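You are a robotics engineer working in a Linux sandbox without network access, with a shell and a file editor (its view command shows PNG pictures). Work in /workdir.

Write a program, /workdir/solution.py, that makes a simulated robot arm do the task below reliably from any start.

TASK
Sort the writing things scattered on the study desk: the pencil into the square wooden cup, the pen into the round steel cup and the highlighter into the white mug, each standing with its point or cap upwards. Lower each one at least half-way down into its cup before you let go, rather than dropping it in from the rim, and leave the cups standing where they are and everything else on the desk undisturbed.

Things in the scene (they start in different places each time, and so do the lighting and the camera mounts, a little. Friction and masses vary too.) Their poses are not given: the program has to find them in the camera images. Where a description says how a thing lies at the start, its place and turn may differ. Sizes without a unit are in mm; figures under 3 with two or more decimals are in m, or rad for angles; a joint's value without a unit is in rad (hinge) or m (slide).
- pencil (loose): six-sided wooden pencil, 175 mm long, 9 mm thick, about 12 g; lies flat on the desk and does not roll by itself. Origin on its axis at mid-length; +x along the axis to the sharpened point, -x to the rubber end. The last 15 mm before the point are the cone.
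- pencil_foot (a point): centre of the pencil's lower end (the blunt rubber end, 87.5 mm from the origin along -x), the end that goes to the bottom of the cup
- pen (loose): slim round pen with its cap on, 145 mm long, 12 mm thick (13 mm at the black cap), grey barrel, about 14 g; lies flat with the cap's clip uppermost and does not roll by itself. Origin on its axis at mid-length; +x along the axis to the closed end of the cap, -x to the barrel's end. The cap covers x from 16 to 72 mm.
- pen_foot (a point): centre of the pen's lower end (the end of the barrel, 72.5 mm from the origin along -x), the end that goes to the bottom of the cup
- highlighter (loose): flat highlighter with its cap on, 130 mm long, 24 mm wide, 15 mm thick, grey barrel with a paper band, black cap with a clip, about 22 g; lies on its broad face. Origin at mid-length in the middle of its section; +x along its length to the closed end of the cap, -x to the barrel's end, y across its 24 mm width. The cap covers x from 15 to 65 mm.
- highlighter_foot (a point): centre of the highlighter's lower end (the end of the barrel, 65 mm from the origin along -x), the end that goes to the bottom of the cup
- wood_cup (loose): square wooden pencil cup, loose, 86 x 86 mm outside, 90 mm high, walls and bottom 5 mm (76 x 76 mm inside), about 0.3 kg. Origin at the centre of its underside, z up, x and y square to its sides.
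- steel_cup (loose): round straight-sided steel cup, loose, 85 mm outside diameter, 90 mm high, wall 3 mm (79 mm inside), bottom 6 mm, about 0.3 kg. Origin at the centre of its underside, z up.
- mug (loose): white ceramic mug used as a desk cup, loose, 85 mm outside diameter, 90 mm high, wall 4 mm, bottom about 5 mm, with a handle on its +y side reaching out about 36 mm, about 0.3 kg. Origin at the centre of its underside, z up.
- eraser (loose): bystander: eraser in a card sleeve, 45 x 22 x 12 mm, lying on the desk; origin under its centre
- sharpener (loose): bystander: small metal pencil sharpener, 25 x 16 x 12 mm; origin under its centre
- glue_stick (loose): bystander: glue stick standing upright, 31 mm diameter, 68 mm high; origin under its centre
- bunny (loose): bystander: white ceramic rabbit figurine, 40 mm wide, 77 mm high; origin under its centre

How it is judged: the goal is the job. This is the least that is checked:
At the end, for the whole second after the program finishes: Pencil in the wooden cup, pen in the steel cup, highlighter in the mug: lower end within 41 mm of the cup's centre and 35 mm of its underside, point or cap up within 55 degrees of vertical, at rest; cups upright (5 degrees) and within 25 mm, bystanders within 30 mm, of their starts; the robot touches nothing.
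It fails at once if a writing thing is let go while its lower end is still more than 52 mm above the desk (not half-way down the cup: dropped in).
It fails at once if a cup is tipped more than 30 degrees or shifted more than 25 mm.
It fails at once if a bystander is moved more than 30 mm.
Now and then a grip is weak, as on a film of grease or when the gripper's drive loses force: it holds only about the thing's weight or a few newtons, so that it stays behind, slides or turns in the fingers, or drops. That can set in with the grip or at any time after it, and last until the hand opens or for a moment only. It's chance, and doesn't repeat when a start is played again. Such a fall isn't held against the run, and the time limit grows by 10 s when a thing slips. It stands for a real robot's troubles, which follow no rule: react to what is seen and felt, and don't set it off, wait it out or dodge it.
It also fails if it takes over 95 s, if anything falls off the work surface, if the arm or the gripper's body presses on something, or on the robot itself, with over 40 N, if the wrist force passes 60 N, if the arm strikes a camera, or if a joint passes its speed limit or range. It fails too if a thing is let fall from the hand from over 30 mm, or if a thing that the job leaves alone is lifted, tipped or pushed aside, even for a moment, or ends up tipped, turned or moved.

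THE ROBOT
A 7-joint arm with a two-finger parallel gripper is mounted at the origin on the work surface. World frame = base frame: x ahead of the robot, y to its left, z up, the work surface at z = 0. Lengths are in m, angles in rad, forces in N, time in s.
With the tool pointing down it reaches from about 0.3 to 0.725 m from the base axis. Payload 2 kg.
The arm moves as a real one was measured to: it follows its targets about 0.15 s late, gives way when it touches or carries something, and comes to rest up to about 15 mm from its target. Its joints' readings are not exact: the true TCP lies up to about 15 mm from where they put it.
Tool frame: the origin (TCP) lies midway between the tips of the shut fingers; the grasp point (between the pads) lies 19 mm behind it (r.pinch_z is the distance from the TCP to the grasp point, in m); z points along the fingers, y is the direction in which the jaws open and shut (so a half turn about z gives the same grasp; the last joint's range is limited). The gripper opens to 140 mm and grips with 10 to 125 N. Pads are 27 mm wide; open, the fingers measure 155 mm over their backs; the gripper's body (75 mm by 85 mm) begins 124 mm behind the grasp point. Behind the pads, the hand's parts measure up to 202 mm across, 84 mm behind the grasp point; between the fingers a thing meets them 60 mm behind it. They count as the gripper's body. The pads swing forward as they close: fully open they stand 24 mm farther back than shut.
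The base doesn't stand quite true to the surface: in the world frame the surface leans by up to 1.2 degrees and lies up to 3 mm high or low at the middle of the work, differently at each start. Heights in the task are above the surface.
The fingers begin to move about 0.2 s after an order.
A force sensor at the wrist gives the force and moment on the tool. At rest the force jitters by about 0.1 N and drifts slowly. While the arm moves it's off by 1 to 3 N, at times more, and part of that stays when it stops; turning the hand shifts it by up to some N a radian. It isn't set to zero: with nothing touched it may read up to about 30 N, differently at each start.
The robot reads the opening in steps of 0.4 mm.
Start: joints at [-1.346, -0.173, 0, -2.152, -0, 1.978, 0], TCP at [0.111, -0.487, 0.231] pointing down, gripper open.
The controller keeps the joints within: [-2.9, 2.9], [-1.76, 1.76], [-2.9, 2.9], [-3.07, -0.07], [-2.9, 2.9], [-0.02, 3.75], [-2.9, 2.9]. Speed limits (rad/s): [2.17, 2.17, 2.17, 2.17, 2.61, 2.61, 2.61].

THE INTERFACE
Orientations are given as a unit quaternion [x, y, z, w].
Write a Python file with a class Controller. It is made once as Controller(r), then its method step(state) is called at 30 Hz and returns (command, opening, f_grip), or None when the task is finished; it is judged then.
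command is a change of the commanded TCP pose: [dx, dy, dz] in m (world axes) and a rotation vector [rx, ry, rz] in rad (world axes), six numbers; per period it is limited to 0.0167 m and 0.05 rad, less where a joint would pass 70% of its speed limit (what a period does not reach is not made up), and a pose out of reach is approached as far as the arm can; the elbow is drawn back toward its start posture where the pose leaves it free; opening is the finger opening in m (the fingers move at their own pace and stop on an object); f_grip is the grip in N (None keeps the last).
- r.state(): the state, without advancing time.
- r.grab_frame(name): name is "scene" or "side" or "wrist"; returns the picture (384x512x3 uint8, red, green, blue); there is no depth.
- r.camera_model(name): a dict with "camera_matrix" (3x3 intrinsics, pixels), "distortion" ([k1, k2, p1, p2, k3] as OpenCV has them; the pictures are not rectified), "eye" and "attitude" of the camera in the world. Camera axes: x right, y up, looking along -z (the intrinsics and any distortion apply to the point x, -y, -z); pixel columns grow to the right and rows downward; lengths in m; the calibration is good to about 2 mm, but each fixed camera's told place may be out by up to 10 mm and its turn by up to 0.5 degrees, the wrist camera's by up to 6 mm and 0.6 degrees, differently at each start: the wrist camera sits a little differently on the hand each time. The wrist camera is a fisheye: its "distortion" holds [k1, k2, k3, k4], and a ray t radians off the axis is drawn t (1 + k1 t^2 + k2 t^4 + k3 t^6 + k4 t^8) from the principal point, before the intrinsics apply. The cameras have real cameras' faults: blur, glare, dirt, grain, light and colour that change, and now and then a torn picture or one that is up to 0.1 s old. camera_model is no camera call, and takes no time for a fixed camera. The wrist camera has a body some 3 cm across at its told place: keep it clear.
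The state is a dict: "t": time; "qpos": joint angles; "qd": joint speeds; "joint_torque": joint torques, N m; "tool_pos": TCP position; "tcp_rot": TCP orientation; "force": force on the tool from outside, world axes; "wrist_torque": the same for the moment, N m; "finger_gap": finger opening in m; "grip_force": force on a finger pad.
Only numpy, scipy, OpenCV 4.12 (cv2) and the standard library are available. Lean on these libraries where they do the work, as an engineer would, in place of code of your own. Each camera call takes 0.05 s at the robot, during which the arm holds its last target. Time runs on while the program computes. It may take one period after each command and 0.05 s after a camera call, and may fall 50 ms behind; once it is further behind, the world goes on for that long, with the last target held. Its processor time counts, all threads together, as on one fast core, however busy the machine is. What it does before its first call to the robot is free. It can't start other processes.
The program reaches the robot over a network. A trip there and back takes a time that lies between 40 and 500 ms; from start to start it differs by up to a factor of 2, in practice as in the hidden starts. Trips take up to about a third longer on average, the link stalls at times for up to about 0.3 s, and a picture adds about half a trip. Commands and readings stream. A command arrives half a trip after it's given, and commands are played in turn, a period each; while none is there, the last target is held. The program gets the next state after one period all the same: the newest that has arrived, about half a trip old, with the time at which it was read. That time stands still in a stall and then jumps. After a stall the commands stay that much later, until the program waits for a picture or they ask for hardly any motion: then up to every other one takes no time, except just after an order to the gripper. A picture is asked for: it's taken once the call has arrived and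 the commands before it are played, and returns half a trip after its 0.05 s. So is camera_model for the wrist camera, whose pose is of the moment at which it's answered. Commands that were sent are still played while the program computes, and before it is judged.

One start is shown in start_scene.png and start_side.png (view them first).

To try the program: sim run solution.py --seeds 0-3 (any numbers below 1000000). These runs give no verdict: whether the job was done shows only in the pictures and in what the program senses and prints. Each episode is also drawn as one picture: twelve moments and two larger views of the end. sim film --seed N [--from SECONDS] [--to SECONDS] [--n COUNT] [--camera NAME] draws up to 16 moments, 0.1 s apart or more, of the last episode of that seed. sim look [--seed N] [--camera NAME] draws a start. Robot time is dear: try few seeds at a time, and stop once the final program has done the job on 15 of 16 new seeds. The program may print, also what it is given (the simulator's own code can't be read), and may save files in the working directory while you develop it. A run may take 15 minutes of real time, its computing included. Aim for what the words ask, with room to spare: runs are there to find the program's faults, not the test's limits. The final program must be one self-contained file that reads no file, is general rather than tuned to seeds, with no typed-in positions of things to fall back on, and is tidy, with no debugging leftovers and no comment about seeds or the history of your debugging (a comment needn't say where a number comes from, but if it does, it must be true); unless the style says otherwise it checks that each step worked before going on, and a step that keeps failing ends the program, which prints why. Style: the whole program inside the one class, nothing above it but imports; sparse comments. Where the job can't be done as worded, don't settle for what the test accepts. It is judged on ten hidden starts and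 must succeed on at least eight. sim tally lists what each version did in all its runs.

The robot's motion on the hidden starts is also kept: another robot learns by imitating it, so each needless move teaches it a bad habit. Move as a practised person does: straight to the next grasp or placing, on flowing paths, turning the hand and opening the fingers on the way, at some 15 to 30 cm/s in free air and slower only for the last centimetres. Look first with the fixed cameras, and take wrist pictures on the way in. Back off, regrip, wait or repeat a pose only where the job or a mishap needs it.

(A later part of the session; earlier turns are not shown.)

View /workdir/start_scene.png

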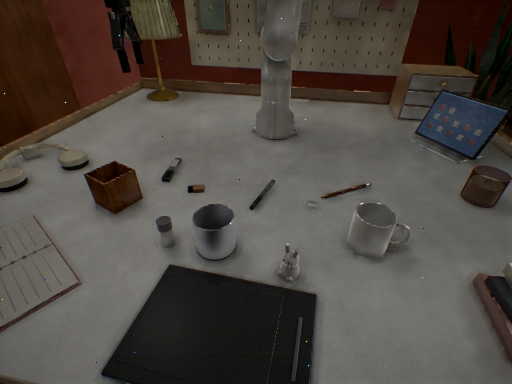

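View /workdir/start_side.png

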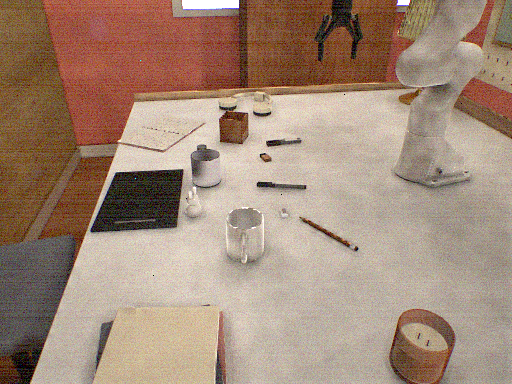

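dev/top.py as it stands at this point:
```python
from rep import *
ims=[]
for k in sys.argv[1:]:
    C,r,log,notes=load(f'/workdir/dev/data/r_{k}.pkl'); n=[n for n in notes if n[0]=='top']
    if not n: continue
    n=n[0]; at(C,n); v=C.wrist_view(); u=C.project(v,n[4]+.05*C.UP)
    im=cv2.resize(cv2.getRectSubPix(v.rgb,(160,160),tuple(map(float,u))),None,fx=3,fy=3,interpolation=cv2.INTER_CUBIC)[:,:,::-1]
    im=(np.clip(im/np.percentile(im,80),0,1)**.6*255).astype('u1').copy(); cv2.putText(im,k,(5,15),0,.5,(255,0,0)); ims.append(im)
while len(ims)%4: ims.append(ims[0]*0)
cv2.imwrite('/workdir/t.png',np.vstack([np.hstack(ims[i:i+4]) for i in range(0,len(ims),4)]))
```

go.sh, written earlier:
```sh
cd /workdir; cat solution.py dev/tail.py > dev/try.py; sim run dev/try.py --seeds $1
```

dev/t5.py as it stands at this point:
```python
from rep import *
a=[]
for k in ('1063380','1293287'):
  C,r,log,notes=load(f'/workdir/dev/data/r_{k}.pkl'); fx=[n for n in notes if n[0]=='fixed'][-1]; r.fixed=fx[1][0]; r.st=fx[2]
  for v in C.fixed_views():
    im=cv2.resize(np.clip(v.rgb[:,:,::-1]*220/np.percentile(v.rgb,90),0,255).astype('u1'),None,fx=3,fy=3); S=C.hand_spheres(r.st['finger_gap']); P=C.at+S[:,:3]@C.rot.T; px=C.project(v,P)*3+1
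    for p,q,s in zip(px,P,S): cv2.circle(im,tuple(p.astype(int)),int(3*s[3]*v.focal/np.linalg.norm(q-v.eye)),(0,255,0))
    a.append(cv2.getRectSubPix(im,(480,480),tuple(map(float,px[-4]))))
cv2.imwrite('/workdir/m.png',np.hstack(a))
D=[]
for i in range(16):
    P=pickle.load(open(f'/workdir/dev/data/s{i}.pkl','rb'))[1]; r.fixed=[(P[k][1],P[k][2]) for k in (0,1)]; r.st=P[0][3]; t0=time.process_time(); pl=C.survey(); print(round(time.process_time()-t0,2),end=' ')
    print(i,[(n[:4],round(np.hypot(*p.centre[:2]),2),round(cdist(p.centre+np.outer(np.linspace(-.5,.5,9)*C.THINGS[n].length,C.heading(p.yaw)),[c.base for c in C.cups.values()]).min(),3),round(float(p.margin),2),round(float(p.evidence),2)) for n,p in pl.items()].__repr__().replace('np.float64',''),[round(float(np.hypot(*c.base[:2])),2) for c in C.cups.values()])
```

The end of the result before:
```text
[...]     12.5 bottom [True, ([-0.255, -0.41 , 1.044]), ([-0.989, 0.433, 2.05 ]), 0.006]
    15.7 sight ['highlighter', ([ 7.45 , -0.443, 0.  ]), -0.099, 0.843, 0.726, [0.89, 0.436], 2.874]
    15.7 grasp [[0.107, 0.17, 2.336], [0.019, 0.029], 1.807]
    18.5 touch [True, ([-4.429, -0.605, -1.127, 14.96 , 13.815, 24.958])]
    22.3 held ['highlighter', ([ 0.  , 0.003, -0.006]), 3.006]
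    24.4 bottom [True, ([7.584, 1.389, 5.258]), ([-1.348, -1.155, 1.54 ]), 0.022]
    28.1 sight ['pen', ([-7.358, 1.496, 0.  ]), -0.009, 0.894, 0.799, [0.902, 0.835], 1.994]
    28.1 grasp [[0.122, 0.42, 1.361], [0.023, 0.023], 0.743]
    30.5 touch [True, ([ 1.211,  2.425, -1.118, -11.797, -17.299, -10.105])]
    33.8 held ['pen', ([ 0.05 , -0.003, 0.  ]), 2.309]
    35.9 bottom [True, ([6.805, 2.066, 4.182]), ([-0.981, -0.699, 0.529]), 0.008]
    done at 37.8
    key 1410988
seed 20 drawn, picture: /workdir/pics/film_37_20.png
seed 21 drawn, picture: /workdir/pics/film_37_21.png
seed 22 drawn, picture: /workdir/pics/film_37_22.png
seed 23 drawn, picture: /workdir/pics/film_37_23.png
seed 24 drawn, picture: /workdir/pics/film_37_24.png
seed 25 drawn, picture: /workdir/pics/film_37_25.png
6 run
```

```bash
cd /workdir; cat > dev/ends.py <<'E'
import cv2,sys,glob,os,numpy as np
a=[]
for s in sys.argv[1:]:
    f=max(glob.glob(f'/workdir/pics/film_*_{s}.png'),key=os.path.getmtime); im=cv2.imread(f)
    side=im[675+40:675+340,600+120:600+480]; sc=cv2.resize(im[450+50:675-35,900+30:1200-30],(514,300),interpolation=cv2.INTER_CUBIC)
    x=np.hstack([side,sc]); cv2.putText(x,s,(5,20),0,.7,(0,255,255),2); a.append(x)
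while len(a)%2: a.append(a[0]*0)
cv2.imwrite('/workdir/m.png',np.vstack([np.hstack(a[i:i+2]) for i in range(0,len(a),2)]))
E
python3 dev/ends.py 20 21 22 23 24 25; python3 dev/plot.py 1485763; cd dev; python3 top.py $(grep key ../o.txt | awk '{print $2}'); grep -e approach -e carry -e ^seed ../o.txt | cut -c1-120 | head -48
```

View /workdir/m.png

View /workdir/t.png

View /workdir/p.png

```text
seed 20: ran (47.38 s, 1.57 s of it while the program computed)
    1.3 approach ['pen', ([ 0.322, -0.273, 0.112, -3.63 , -0.3 , 0.  ]), 4.191]
    8.0 carry [([ 0.531, -0.285, 0.246, -1.292, 1.018, 0.  ]), [0.34, None], 5.524]
    14.1 approach ['pencil', ([ 0.531, 0.031, 0.112, 0.201, -0.3 , 0.  ]), 3.319]
    20.1 carry [([ 0.585, 0.294, 0.27 , -0.858, 0.875, 0.  ]), [0.22, 0.1], 4.835]
    21.0 approach ['pencil', ([ 0.526, 0.038, 0.112, 0.218, -0.3 , 0.  ]), 1.252]
    25.1 carry [([ 0.583, 0.296, 0.256, -0.858, 0.874, 0.  ]), [0.22, 0.1], 4.719]
    31.6 approach ['highlighter', ([ 0.445, 0.201, 0.114, -1.152, -0.42 , 0.  ]), 1.52]
    36.8 carry [([ 0.591, -0.044, 0.235, -0.877, 0.883, 0.  ]), [0.18, None], 3.568]
seed 21: ran (45.27 s, 1.12 s of it while the program computed)
    1.1 approach ['pencil', ([ 0.349, -0.297, 0.114, -1.911, -0.42 , 0.  ]), 1.58]
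    5.7 carry [([ 0.639, 0.067, 0.257, -0.712, 0.883, 0.  ]), [0.18, None], 4.552]
    11.9 approach ['pen', ([ 0.409, -0.04 , 0.114, -1.772, -0.42 , 0.  ]), 1.875]
    17.3 carry [([ 0.588, -0.288, 0.247, -1.257, 0.878, 0.  ]), [0.18, None], 3.956]
    18.1 approach ['pen', ([ 0.419, -0.038, 0.115, -1.754, -0.42 , 0.  ]), 0.734]
    22.0 carry [([ 0.588, -0.288, 0.247, -1.257, 0.882, 0.  ]), [0.18, None], 3.944]
    27.3 approach ['highlighter', ([ 0.387, 0.395, 0.114, 0.803, -0.42 , 0.  ]), 3.341]
    34.4 carry [([0.503, 0.349, 0.238, 0.071, 0.873, 0.  ]), [0.18, None], 3.6]
seed 22: ran (42.52 s, 1.48 s of it while the program computed)
    1.5 approach ['pencil', ([ 0.423, -0.25 , 0.109, 0.855, -0.04 , 0.  ]), 4.608]
    7.1 carry [([ 0.487, -0.338, 0.255, 0.198, 1.267, 0.  ]), [0.26, None], 4.371]
    12.5 approach ['pen', ([ 0.444, 0.128, 0.114, 1.824, -0.42 , 0.  ]), 2.395]
    18.0 carry [([0.555, 0.283, 0.244, 1.539, 0.87 , 0.  ]), [0.18, None], 4.171]
    23.4 approach ['highlighter', ([ 0.3 , 0.201, 0.11 , -2.274, -0.17 , 0.  ]), 10.425]
    31.8 carry [([ 0.611, -0.009, 0.235, -1.077, 1.152, 0.  ]), [0.18, None], 3.779]
seed 23: ran (43.77 s, 1.69 s of it while the program computed)
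    1.6 approach ['highlighter', ([ 0.461, -0.368, 0.114, -0.724, -0.42 , 0.  ]), 1.878]
    7.8 carry [([ 0.616, 0.257, 0.241, -0.932, 0.874, 0.  ]), [0.18, None], 4.247]
    14.7 approach ['pencil', ([ 0.421, -0.061, 0.114, -2.042, -0.42 , 0.  ]), 2.017]
    20.8 carry [([ 0.582, -0.254, 0.252, -1.16 , 0.873, 0.  ]), [0.18, None], 3.908]
    26.3 approach ['pen', ([ 0.395, 0.254, 0.114, -1.326, -0.42 , 0.  ]), 2.631]
    32.2 carry [([ 0.655, -0.012, 0.244, -0.82 , 0.881, 0.  ]), [0.18, None], 3.782]
seed 24: ran (41.26 s, 1.1 s of it while the program computed)
    1.1 approach ['highlighter', ([ 0.367, -0.331, 0.114, -1.963, -0.42 , 0.  ]), 1.565]
    6.2 carry [([ 0.521, -0.256, 0.238, -1.526, 0.879, 0.  ]), [0.26, None], 3.222]
    12.0 approach ['pencil', ([ 0.5 , -0.138, 0.114, -1.422, -0.42 , 0.  ]), 1.731]
    17.0 carry [([ 0.587, 0.338, 0.258, -0.012, 0.885, 0.  ]), [0.18, None], 5.059]
    22.8 approach ['pen', ([ 0.321, 0.378, 0.114, 2.234, -0.42 , 0.  ]), 4.212]
    29.5 carry [([ 0.648, -0.014, 0.243, 0.778, 0.881, 0.  ]), [0.18, None], 3.941]
seed 25: ran (43.28 s, 1.2 s of it while the program computed)
    1.4 approach ['pencil', ([ 0.365, -0.424, 0.114, -1.082, -0.42 , 0.  ]), 1.466]
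    6.7 carry [([ 0.527, -0.283, 0.255, 0.592, 0.868, 0.  ]), [0.18, None], 4.795]
    13.0 approach ['highlighter', ([ 0.363, 0.018, 0.11 , 2.435, -0.17 , 0.  ]), 3.579]
    19.1 carry [([ 0.589, -0.064, 0.234, 0.427, 1.131, 0.  ]), [0.18, None], 4.154]
    24.9 approach ['pen', ([ 0.372, 0.342, 0.114, 1.37 , -0.42 , 0.  ]), 2.564]
    31.2 carry [([0.595, 0.266, 0.256, 0.952, 0.864, 0.  ]), [0.18, None], 3.444]
seed 20 drawn, picture: /workdir/pics/film_37_20.png
seed 21 drawn, picture: /workdir/pics/film_37_21.png
```

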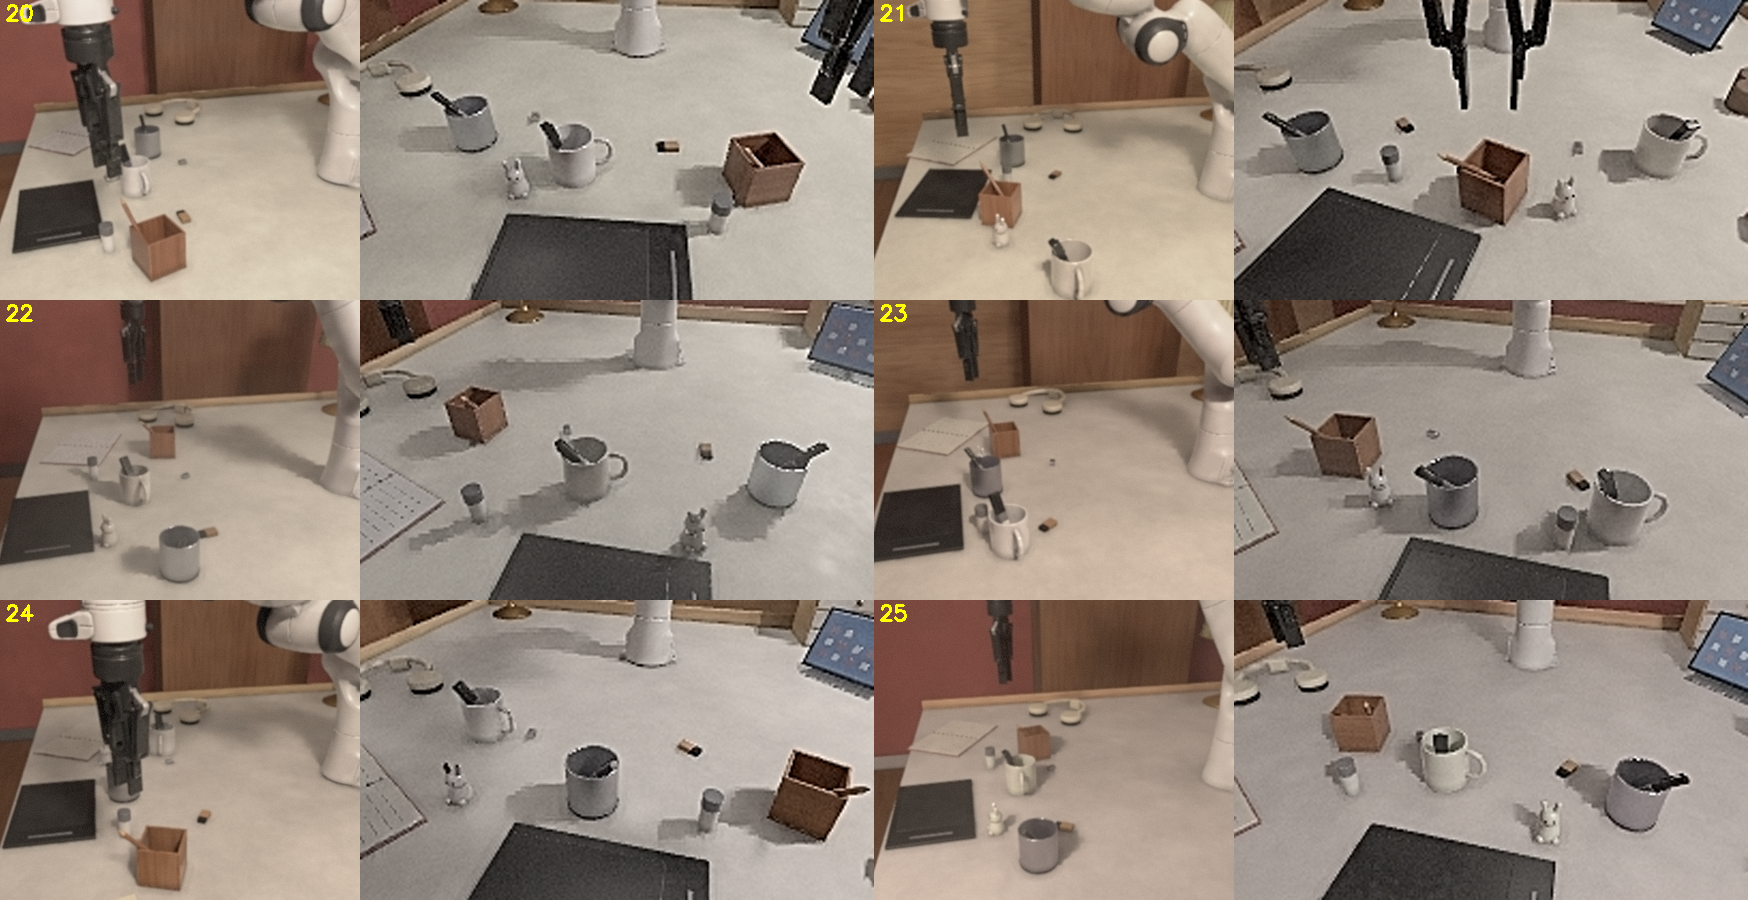

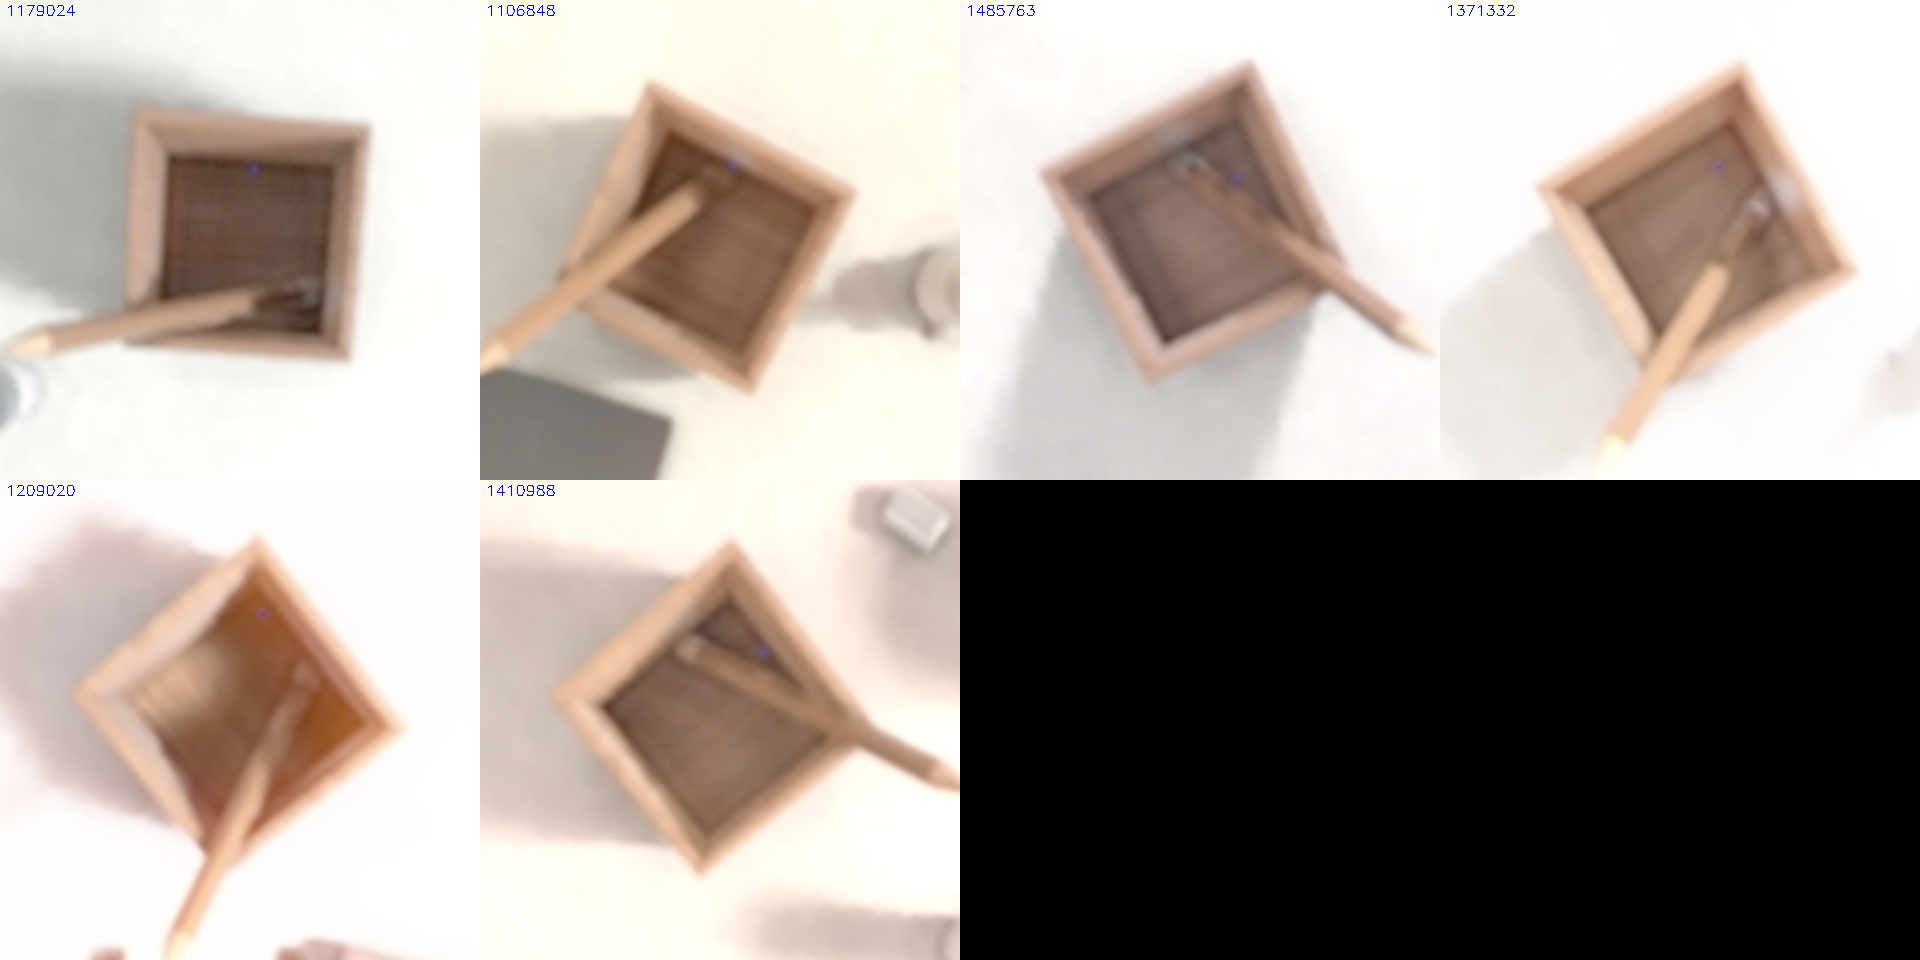

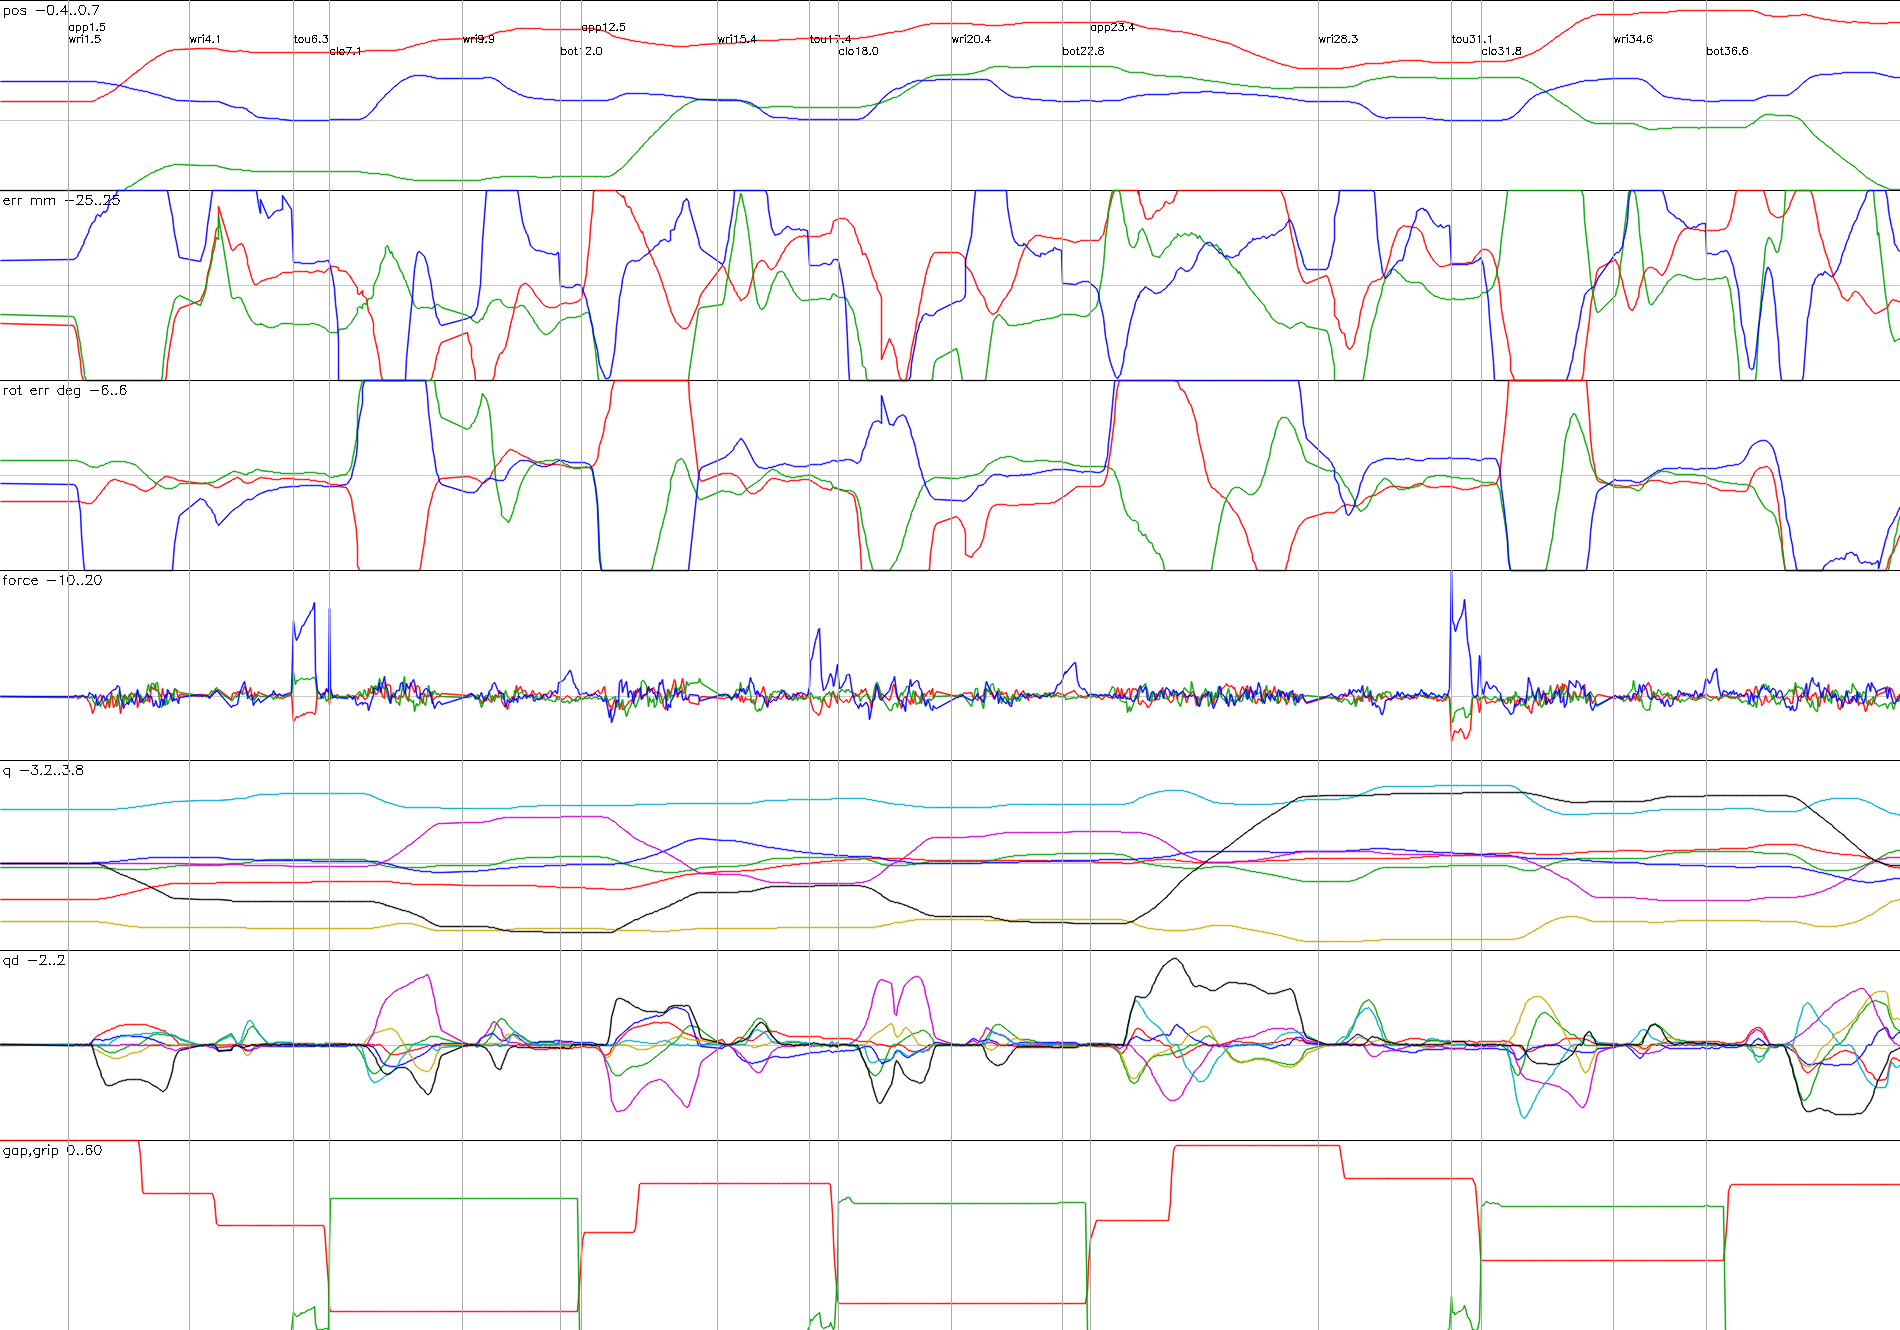

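```bash
cd /workdir; wc solution.py; sed -n 1,330p solution.py
```

```bash
cd /workdir; sed -n 331,700p solution.py
```

```bash
cd /workdir; sed -n 701,1100p solution.py; cat dev/go.sh dev/tail.py dev/ends.py; sim tally
```

```text
 1119  7666 64918 solution.py
import itertools
from types import SimpleNamespace

import cv2
import numpy as np
from scipy import ndimage
from scipy.interpolate import interp1d
from scipy.spatial.distance import cdist
from scipy.spatial.transform import Rotation


class Controller:
    UP = np.array([0.0, 0.0, 1.0])
    RIM = 0.09
    # bands: (upper end measured from the middle, darkness, orangeness), from the foot upwards
    THINGS = {
        "pencil": SimpleNamespace(
            cup="wooden cup", length=0.175, width=0.009, thick=0.009, label=None, holds=(0.125, 0.112, 0.136),
            marks=(0.0, 0.0175),
            bands=[(-0.082, 0.62, 0.12), (-0.070, 0.33, 0.0), (0.072, 0.5, 0.42), (0.081, 0.28, 0.3), (0.0875, 0.15, 0.08)]),
        "pen": SimpleNamespace(
            cup="steel cup", length=0.145, width=0.0125, thick=0.012, label=None, holds=(0.115, 0.107, 0.122),
            marks=(0.0, 0.0095, 0.0885),
            bands=[(-0.063, 0.68, 0.0), (0.016, 0.46, 0.0), (0.0725, 0.72, 0.0)]),
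        "highlighter": SimpleNamespace(
            cup="mug", length=0.130, width=0.024, thick=0.015, label=(-0.051, -0.007), holds=(0.107, 0.103, 0.111),
            marks=(0.0, 0.014, 0.058, 0.08),
            bands=[(0.015, 0.45, 0.0), (0.065, 0.72, 0.0)]),
    }
    CELL = 0.002
    MAP_ORIGIN = np.array([0.15, -0.56])
    MAP_SHAPE = (330, 560)
    DT = 1 / 30
    # modified Denavit-Hartenberg rows (a, d, alpha); the last reaches to the TCP
    LINKS = [(0, 0.333, 0), (0, 0, -np.pi / 2), (0, 0.316, np.pi / 2), (0.0825, 0, np.pi / 2),
             (-0.0825, 0.384, -np.pi / 2), (0, 0, np.pi / 2), (0.088, 0.3509, np.pi / 2)]
    # true angle minus reading, fitted to wrist pictures of the cups taken from many sides
    JOINT_OFFSET = np.array([0.0, 0.0136, 0.0086, 0.0031, 0.0251, -0.0146, -0.0112])
    ELBOW_PULL = np.array([0, 0, 0.7, 0, 0.35, 0, 0])
    JOINT_LOW = np.array([-2.7, -1.0, -2.7, -2.97, -2.7, 1.0, -2.78])
    JOINT_HIGH = np.array([2.7, 1.6, 2.7, -0.7, 2.7, 3.62, 2.78])
    JOINT_SPEED = 0.55 * np.array([2.17] * 4 + [2.61] * 3)
    SPEED, TURN_SPEED, CREEP, RAMP = 0.28, 1.35, 0.022, 0.4
    PAD = 0.0135
    GRIP = 40.0
    ENTRY_LEAN = 0.27
    TRIES = 4
    DEV = False

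    def __init__(self, r):
        cv2.setNumThreads(1)
        self.r = r
        self.opening = 0.14
        self.script = self.run()

    def step(self, state):
        self.sense(state)
        try:
            return next(self.script), self.opening, self.GRIP
        except StopIteration:
            return None
        except RuntimeError as reason:
            print("stopped:", reason)
            return None

    def note(self, *a):
        pass

    # ---- pictures ----

    def make_view(self, picture, model, eye, rot, fisheye, hidden=()):
        """Undistort a picture and derive its colour and edge channels."""
        k, d = np.array(model["camera_matrix"], float), np.array(model["distortion"], float)
        median = cv2.medianBlur(picture, 3)
        picture = np.where(cv2.absdiff(picture, median).max(2, keepdims=True) > 70, median, picture)
        size, flat = picture.shape[1::-1], k.copy()
        if fisheye:
            size = (680, 500)
            flat[:2, 2] = (340, 250)
            maps = cv2.fisheye.initUndistortRectifyMap(k, d, np.eye(3), flat, size, cv2.CV_32FC1)
        else:
            maps = cv2.initUndistortRectifyMap(k, d, None, flat, size, cv2.CV_32FC1)
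        rgb = cv2.remap(picture, *maps, cv2.INTER_LINEAR, borderMode=cv2.BORDER_REPLICATE).astype(np.float32)
        valid = cv2.remap(np.ones(picture.shape[:2], np.float32), *maps, cv2.INTER_NEAREST)
        log = np.log(cv2.GaussianBlur(rgb, (0, 0), 1.0 if fisheye else 0.7) + 10)
        gx, gy = (cv2.Sobel(log, cv2.CV_32F, i, 1 - i, scale=1 / 8) for i in (1, 0))
        xx, yy, xy = (cv2.transform(a, np.ones((1, 3))) for a in (gx * gx, gy * gy, gx * gy))
        power = xx + yy
        norm = valid / (power + 6 * np.median(power[::4, ::4]) + 2e-4)
        edges = cv2.merge([(yy - xx) * norm, -2 * xy * norm])
        view = SimpleNamespace(rgb=rgb, edges=edges, valid=valid, eye=eye, focal=k[0, 0],
                               lens=flat @ (rot * [1, -1, -1]).T)
        for part in hidden:
            self.hide(view, part)
        small = cv2.resize(rgb, None, fx=0.25, fy=0.25, interpolation=cv2.INTER_AREA).astype(np.uint8)
        unseen = cv2.erode(valid, np.ones((9, 9)))[2::4, 2::4] == 0
        small[unseen] = 255 * (np.indices(unseen.shape).sum(0) % 2)[unseen, None]  # cancels out in the median
        desk = cv2.resize(cv2.medianBlur(small, 25), size).astype(np.float32)
        view.tint = cv2.transform((rgb + 3) / (desk + 3), np.array([[-1 / 3, -1 / 3, -1 / 3, 1], [1.5, 0, -1.5, 0]]))
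        return view

    @staticmethod
    def project(view, points):
        p = (points - view.eye) @ view.lens.T
        return (p[..., :2] / np.maximum(p[..., 2:], 1e-3)).astype(np.float32)

    @staticmethod
    def sample(image, pixels):
        return cv2.remap(image, pixels, None, cv2.INTER_LINEAR)

    def from_above(self, view, image, height):
        """The picture laid on a level plane, as a map with x down the rows and y along them."""
        corner = np.append(self.MAP_ORIGIN, height) - view.eye
        warp = view.lens @ np.column_stack([[0, self.CELL, 0], [self.CELL, 0, 0], corner])
        return cv2.warpPerspective(image, warp, self.MAP_SHAPE[::-1], flags=cv2.INTER_LINEAR | cv2.WARP_INVERSE_MAP)

    def peaks(self, score, count, spacing):
        tops = np.argwhere((score == ndimage.maximum_filter(score, spacing)) & (score > 0))
        return tops[np.argsort(-score[tuple(tops.T)])[:count]]

    @staticmethod
    def stencil(padded, pad, offsets, weights):
        """Weighted sum of a padded map shifted by each of the offsets."""
        rows, cols = np.subtract(padded.shape, 2 * pad)
        total = np.zeros((rows, cols), np.float32)
        for (i, j), weight in zip(offsets.round().astype(int) + pad, weights):
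            cv2.scaleAdd(padded[i:i + rows, j:j + cols], weight, total, total)
        return total

    def map_ring(self, near, far):
        x, y = np.indices(self.MAP_SHAPE) * self.CELL + self.MAP_ORIGIN[:, None, None]
        return (np.hypot(x, y) > near) & (np.hypot(x, y) < far) & (np.abs(np.arctan2(y, x)) < 1.0)

    def hide(self, view, points):
        hull = cv2.convexHull(self.project(view, points).round().astype(np.int32))
        cv2.fillConvexPoly(view.valid, hull, 0)
        cv2.fillConvexPoly(view.edges, hull, (0, 0))

    @staticmethod
    def climb(score, start, spans, steps, rounds=3):
        """Maximise a batched score: one grid over the spans, then ever finer ones."""
        best, steps = np.array(start, float), np.array(steps, float)
        counts = np.round(np.array(spans) / steps)
        for _ in range(rounds + 1):
            grid = best + steps * np.array(list(itertools.product(*(np.arange(-n, n + 1) for n in counts))))
            values = score(grid)
            best, counts, steps = grid[np.argmax(values)], np.minimum(counts, 1), steps / 2
        return best, values.max()

    def edge_score(self, view, points, tangents, shifts):
        """How well an outline runs along the picture's edges, for each shift of it."""
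        t = self.project(view, points + 1e-3 * tangents) - self.project(view, points)
        twice = 2 * np.arctan2(t[:, 1], t[:, 0])
        found = self.sample(view.edges, self.project(view, points + shifts[:, None]))
        return (found[..., 0] @ np.cos(twice) + found[..., 1] @ np.sin(twice)) / len(points)

    # ---- cups ----

    @staticmethod
    def cup_ring(square, yaw, inset=0.0):
        """Points around a cup's wall, with their outward normals."""
        if square:
            angles = yaw + np.repeat(np.arange(4) * np.pi / 2, 8)
            along = np.tile(np.linspace(-0.038, 0.038, 8), 4)
        else:
            angles, along = np.arange(32) * np.pi / 16, np.zeros(32)
        out = np.column_stack([np.cos(angles), np.sin(angles), np.zeros(32)])
        return out * (0.0427 - inset) + out[:, [1, 0, 2]] * [-1, 1, 0] * along[:, None], out

    def cup_outline(self, square, yaw, eye):
        """The edges of a cup at the origin that can be seen from eye."""
        ring, out = self.cup_ring(square, yaw)
        inner = self.cup_ring(square, yaw, 0.005 if square else 0.0035)[0]
        around = np.cross(self.UP, out)
        front = ((eye - ring) * out).sum(1) > 0
        points = [ring + self.RIM * self.UP, inner + self.RIM * self.UP, ring[front]]
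        tangents = [around, around, around[front]]
        for i in np.flatnonzero(front != np.roll(front, 1)):
            corner = 0.0427 * (out[i] + out[i - 1]) if square else (ring[i] + ring[i - 1]) / 2
            points.append(corner + np.linspace(0.008, 0.082, 10)[:, None] * self.UP)
            tangents.append(np.tile(self.UP, (10, 1)))
        return np.vstack(points), np.vstack(tangents)

    def fit_cup(self, view, square, base, yaw, span, yaw_span=0.0, rise=0.0):
        fits = []
        for turn in yaw + np.arange(-yaw_span, yaw_span + 1e-6, 0.06) if square else [0.0]:
            points, tangents = self.cup_outline(square, turn, view.eye - base)
            shift, score = self.climb(lambda g: self.edge_score(view, points + base, tangents, g),
                                      np.zeros(3), (span, span, rise), (0.003, 0.003, 0.004), 2)
            fits.append(SimpleNamespace(base=base + shift, yaw=turn, square=square, score=score))
        return max(fits, key=lambda f: f.score)

    def cup_colour(self, view, cup):
        """Darkness and orangeness of a cup's wall and inside against the desk around it."""
        ring, out = self.cup_ring(cup.square, cup.yaw)
        ray = view.eye - cup.base
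        wall = ring[out @ ray > 0.35 * np.linalg.norm(ray[:2])] + np.array([0.03, 0.05, 0.07])[:, None, None] * self.UP
        inside = ring * np.array([0.3, 0.6])[:, None, None] + self.RIM * self.UP
        around = out * np.array([0.07, 0.09, 0.11])[:, None, None]
        wall, inside, around = (self.sample(view.rgb, self.project(view, p + cup.base)).reshape(-1, 3) + 3
                                for p in (wall, inside, around))
        ratio = (np.median(wall, 0) + np.median(inside, 0)) / 2 / np.percentile(around, 65, axis=0)
        return np.array([1 - ratio.mean(), ratio[0] - ratio[2]])

    def rim_candidates(self, views):
        """Places where both views show a round or a square rim at the cups' height."""
        shapes = [(False, 0.0)] + [(True, yaw) for yaw in np.arange(13) * np.pi / 26]
        total = np.zeros((len(shapes),) + self.MAP_SHAPE, np.float32)
        for view in views:
            log = cv2.GaussianBlur(np.log(self.from_above(view, view.rgb, self.RIM) + 10), (0, 0), 1.0)
            gy, gx = (cv2.Sobel(log, cv2.CV_32F, i, 1 - i, scale=1 / 8) for i in (1, 0))
            xx, yy, xy = ((a * b).sum(2) for a, b in ((gx, gx), (gy, gy), (gx, gy)))
            norm = 1 / (xx + yy + 6 * np.median(xx + yy) + 2e-4)
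            fields = [np.pad(f * norm, 32) for f in (xx - yy, 2 * xy)]
            for score, (square, yaw) in zip(total, shapes):
                ring, out = self.cup_ring(square, yaw, 0.001)
                twice = 2 * np.arctan2(out[:, 1], out[:, 0])
                rim = sum(self.stencil(field, 32, ring[:, :2] / self.CELL, wave(twice))
                          for field, wave in zip(fields, (np.cos, np.sin)))
                score += cv2.GaussianBlur(cv2.dilate(rim, np.ones((11, 11))), (0, 0), 2) + 0.1 * rim
        total *= self.map_ring(0.42, 0.74)
        for square, first, group, count in ((False, 0, total[:1], 6), (True, 1, total[1:], 4)):
            for i, j in self.peaks(group.max(0), count, 25):
                base = np.append(self.MAP_ORIGIN + self.CELL * np.array([i, j]), 0.0)
                yield square, base, shapes[first + group[:, i, j].argmax()][1]

    def find_cups(self, views):
        found = []
        for square, base, yaw in self.rim_candidates(views):
            fits = [self.fit_cup(v, square, base, yaw, 0.018, 0.06) for v in views]
            dark, orange = np.mean([self.cup_colour(v, f) for v, f in zip(views, fits)], 0)
            weights = [max(f.score, 0.01) ** 2 for f in fits]
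            found.append(SimpleNamespace(
                base=np.average([f.base for f in fits], 0, weights), yaw=np.average([f.yaw for f in fits], 0, weights),
                square=square, score=np.mean([f.score for f in fits]), dark=dark, orange=orange, fits=fits))
        wood = max((c for c in found if c.square), key=lambda c: c.score + min(c.orange, 0.25), default=None)
        if wood is None or wood.score < 0.4:
            return None
        rounds = [c for c in found if not c.square and c.score > 0.3 and np.linalg.norm(c.base - wood.base) > 0.085]
        pairs = [p for p in itertools.combinations(rounds, 2) if np.linalg.norm(p[0].base - p[1].base) > 0.085]
        if not pairs:
            return None
        mug, steel = sorted(max(pairs, key=lambda p: p[0].score + p[1].score), key=lambda c: c.dark)
        return {"wooden cup": wood, "steel cup": steel, "mug": mug}

    def hide_cups(self, view, fixed=None):
        """Mask the cups and their contents; fixed is the index of a fixed camera, whose own fits are used."""
        for cup in self.cups.values():
            seen = cup if fixed is None else cup.fits[fixed]
            ring = self.cup_ring(cup.square, seen.yaw, -0.003)[0] + seen.base
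            self.hide(view, np.vstack([ring, ring + self.RIM * self.UP]))
            if cup.filled:
                tops = self.cup_ring(False, 0.0, -0.025)[0] + seen.base + 0.145 * self.UP
                self.hide(view, np.vstack([ring + self.RIM * self.UP, tops]))

    # ---- writing things ----

    @staticmethod
    def heading(yaw):
        return np.stack([np.cos(yaw), np.sin(yaw), np.zeros_like(yaw)], -1)

    @staticmethod
    def band_colours(thing, along):
        colours = np.array([(0, 0)] + [band[1:] for band in thing.bands] + [(0, 0)])
        return colours[np.searchsorted([-thing.length / 2] + [band[0] for band in thing.bands], along)]

    def thing_score(self, view, name, centres, axes, flat, shadowed=False):
        """Correlation of the picture with the thing's bands of colour, for each pose.

        flat is the direction of its width; with shadowed, the desk on one side of it may be dark.
        """
        thing, rays, mid = self.THINGS[name], centres - view.eye, len(centres) // 2
        pixel = np.linalg.norm(rays[mid]) / view.focal
        sides = np.cross(axes, rays)
        sides /= np.linalg.norm(sides, axis=1, keepdims=True)
        top = np.cross(axes[mid], flat)
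        top *= -np.sign(top @ rays[mid])
        broad, narrow = thing.width / 2 * abs(sides[mid] @ flat), thing.thick / 2 * (sides[mid] @ top)
        radius = 0.92 * (broad + abs(narrow)) if thing.label else np.hypot(broad, narrow)
        across = radius * np.array([-1, -1, -0.62, 0, 0.62, 1, 1]) + np.array([-4, -1.6, 0, 0, 0, 1.6, 4]) * pixel
        half = thing.length / 2
        along = np.arange(-half - 0.018, half + 0.018, max(0.002, 1.2 * pixel))
        blurred = along[:, None] + np.linspace(-1.7, 1.7, 9) * pixel
        model = self.band_colours(thing, blurred).mean(1) * np.array([0, 0.12, 0.9, 1, 0.9, 0.12, 0])[:, None, None]
        if thing.label:
            on_top = np.clip(0.5 + (0.8 * broad - np.abs(across - narrow)) / (2 * pixel), 0, 1)
            model *= 1 - 0.9 * np.outer(on_top, (np.searchsorted(thing.label, blurred) == 1).mean(1))[..., None]
        model = model.reshape(-1, 2).astype(np.float32)
        grid = np.array([np.ones(len(model)), np.tile(along, 7), np.repeat(across, len(along))], np.float32)
        u, v, w = np.einsum("ij,knj->ink", view.lens, [rays, axes, sides]).astype(np.float32) @ grid
        u, v = u / w, v / w
        seen, weight = (cv2.remap(image, u, v, cv2.INTER_LINEAR) for image in (view.tint, view.valid))
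        scores = []
        for rows in (np.s_[:-2 * len(along)], np.s_[2 * len(along):]) if shadowed else (np.s_[:],):
            shown = weight[:, rows]
            count = shown.sum(1) + 1e-3
            both = own = expected = 0.0
            for a, b in zip(cv2.split(seen[:, rows]), np.ascontiguousarray(model[rows].T)):
                wa = shown * a
                both = both + wa @ b - wa.sum(1) * (shown @ b) / count
                own = own + (wa * a).sum(1) - wa.sum(1) ** 2 / count
                expected = expected + shown @ (b * b) - (shown @ b) ** 2 / count
            scores.append(both / np.sqrt((own + 0.001 * count) * np.maximum(expected, 1e-3)) * shown.mean(1) ** 0.25)
        return 0.85 * np.max(scores, 0) + 0.15 * np.min(scores, 0)

    def fit_thing(self, view, name, centre, yaw, spans, steps, shadowed=False):
        """Fit a thing lying on the desk; spans and steps are along it, across it and for its turn."""
        frame = self.heading(yaw + np.array([0, np.pi / 2]))
        best, score = self.climb(
            lambda g: self.thing_score(view, name, centre + g[:, :2] @ frame, self.heading(yaw + g[:, 2]), frame[1], shadowed),
            np.zeros(3), spans, steps)
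        return SimpleNamespace(centre=centre + best[:2] @ frame, yaw=yaw + best[2], score=score)

    def line_candidates(self, view, count, near, far):
        """Centres and directions of dark streaks on the desk."""
        ink = np.clip(view.tint[..., 0] + np.maximum(view.tint[..., 1], 0), 0, 0.4) * view.valid
        ink = np.pad(cv2.pyrDown(self.from_above(view, ink, 0.006)), 16)
        yaws, scores = np.arange(24) * np.pi / 24, []
        for yaw in yaws:
            c, s = np.cos(yaw), np.sin(yaw)
            line = self.stencil(ink, 16, np.outer(np.arange(-15, 16), (c, s)), np.full(31, 1 / 31))
            flanks = [np.maximum(*(np.roll(line, (round(-k * s), round(k * c)), (0, 1)) for k in (-step, step)))
                      for step in (5, 9)]
            scores.append(cv2.GaussianBlur(line - np.minimum(*flanks), (0, 0), 0.8))
        scores = np.array(scores) * self.map_ring(near, far)[::2, ::2]
        return [(self.MAP_ORIGIN + 2 * self.CELL * np.array([i, j]), yaws[scores[:, i, j].argmax()])
                for i, j in self.peaks(scores.max(0), count, 25)]

    def cap_candidates(self, view, name, count, near, far):
        """Centres and directions of a broad thing, from turning it about each dark blot that may be its cap."""
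```

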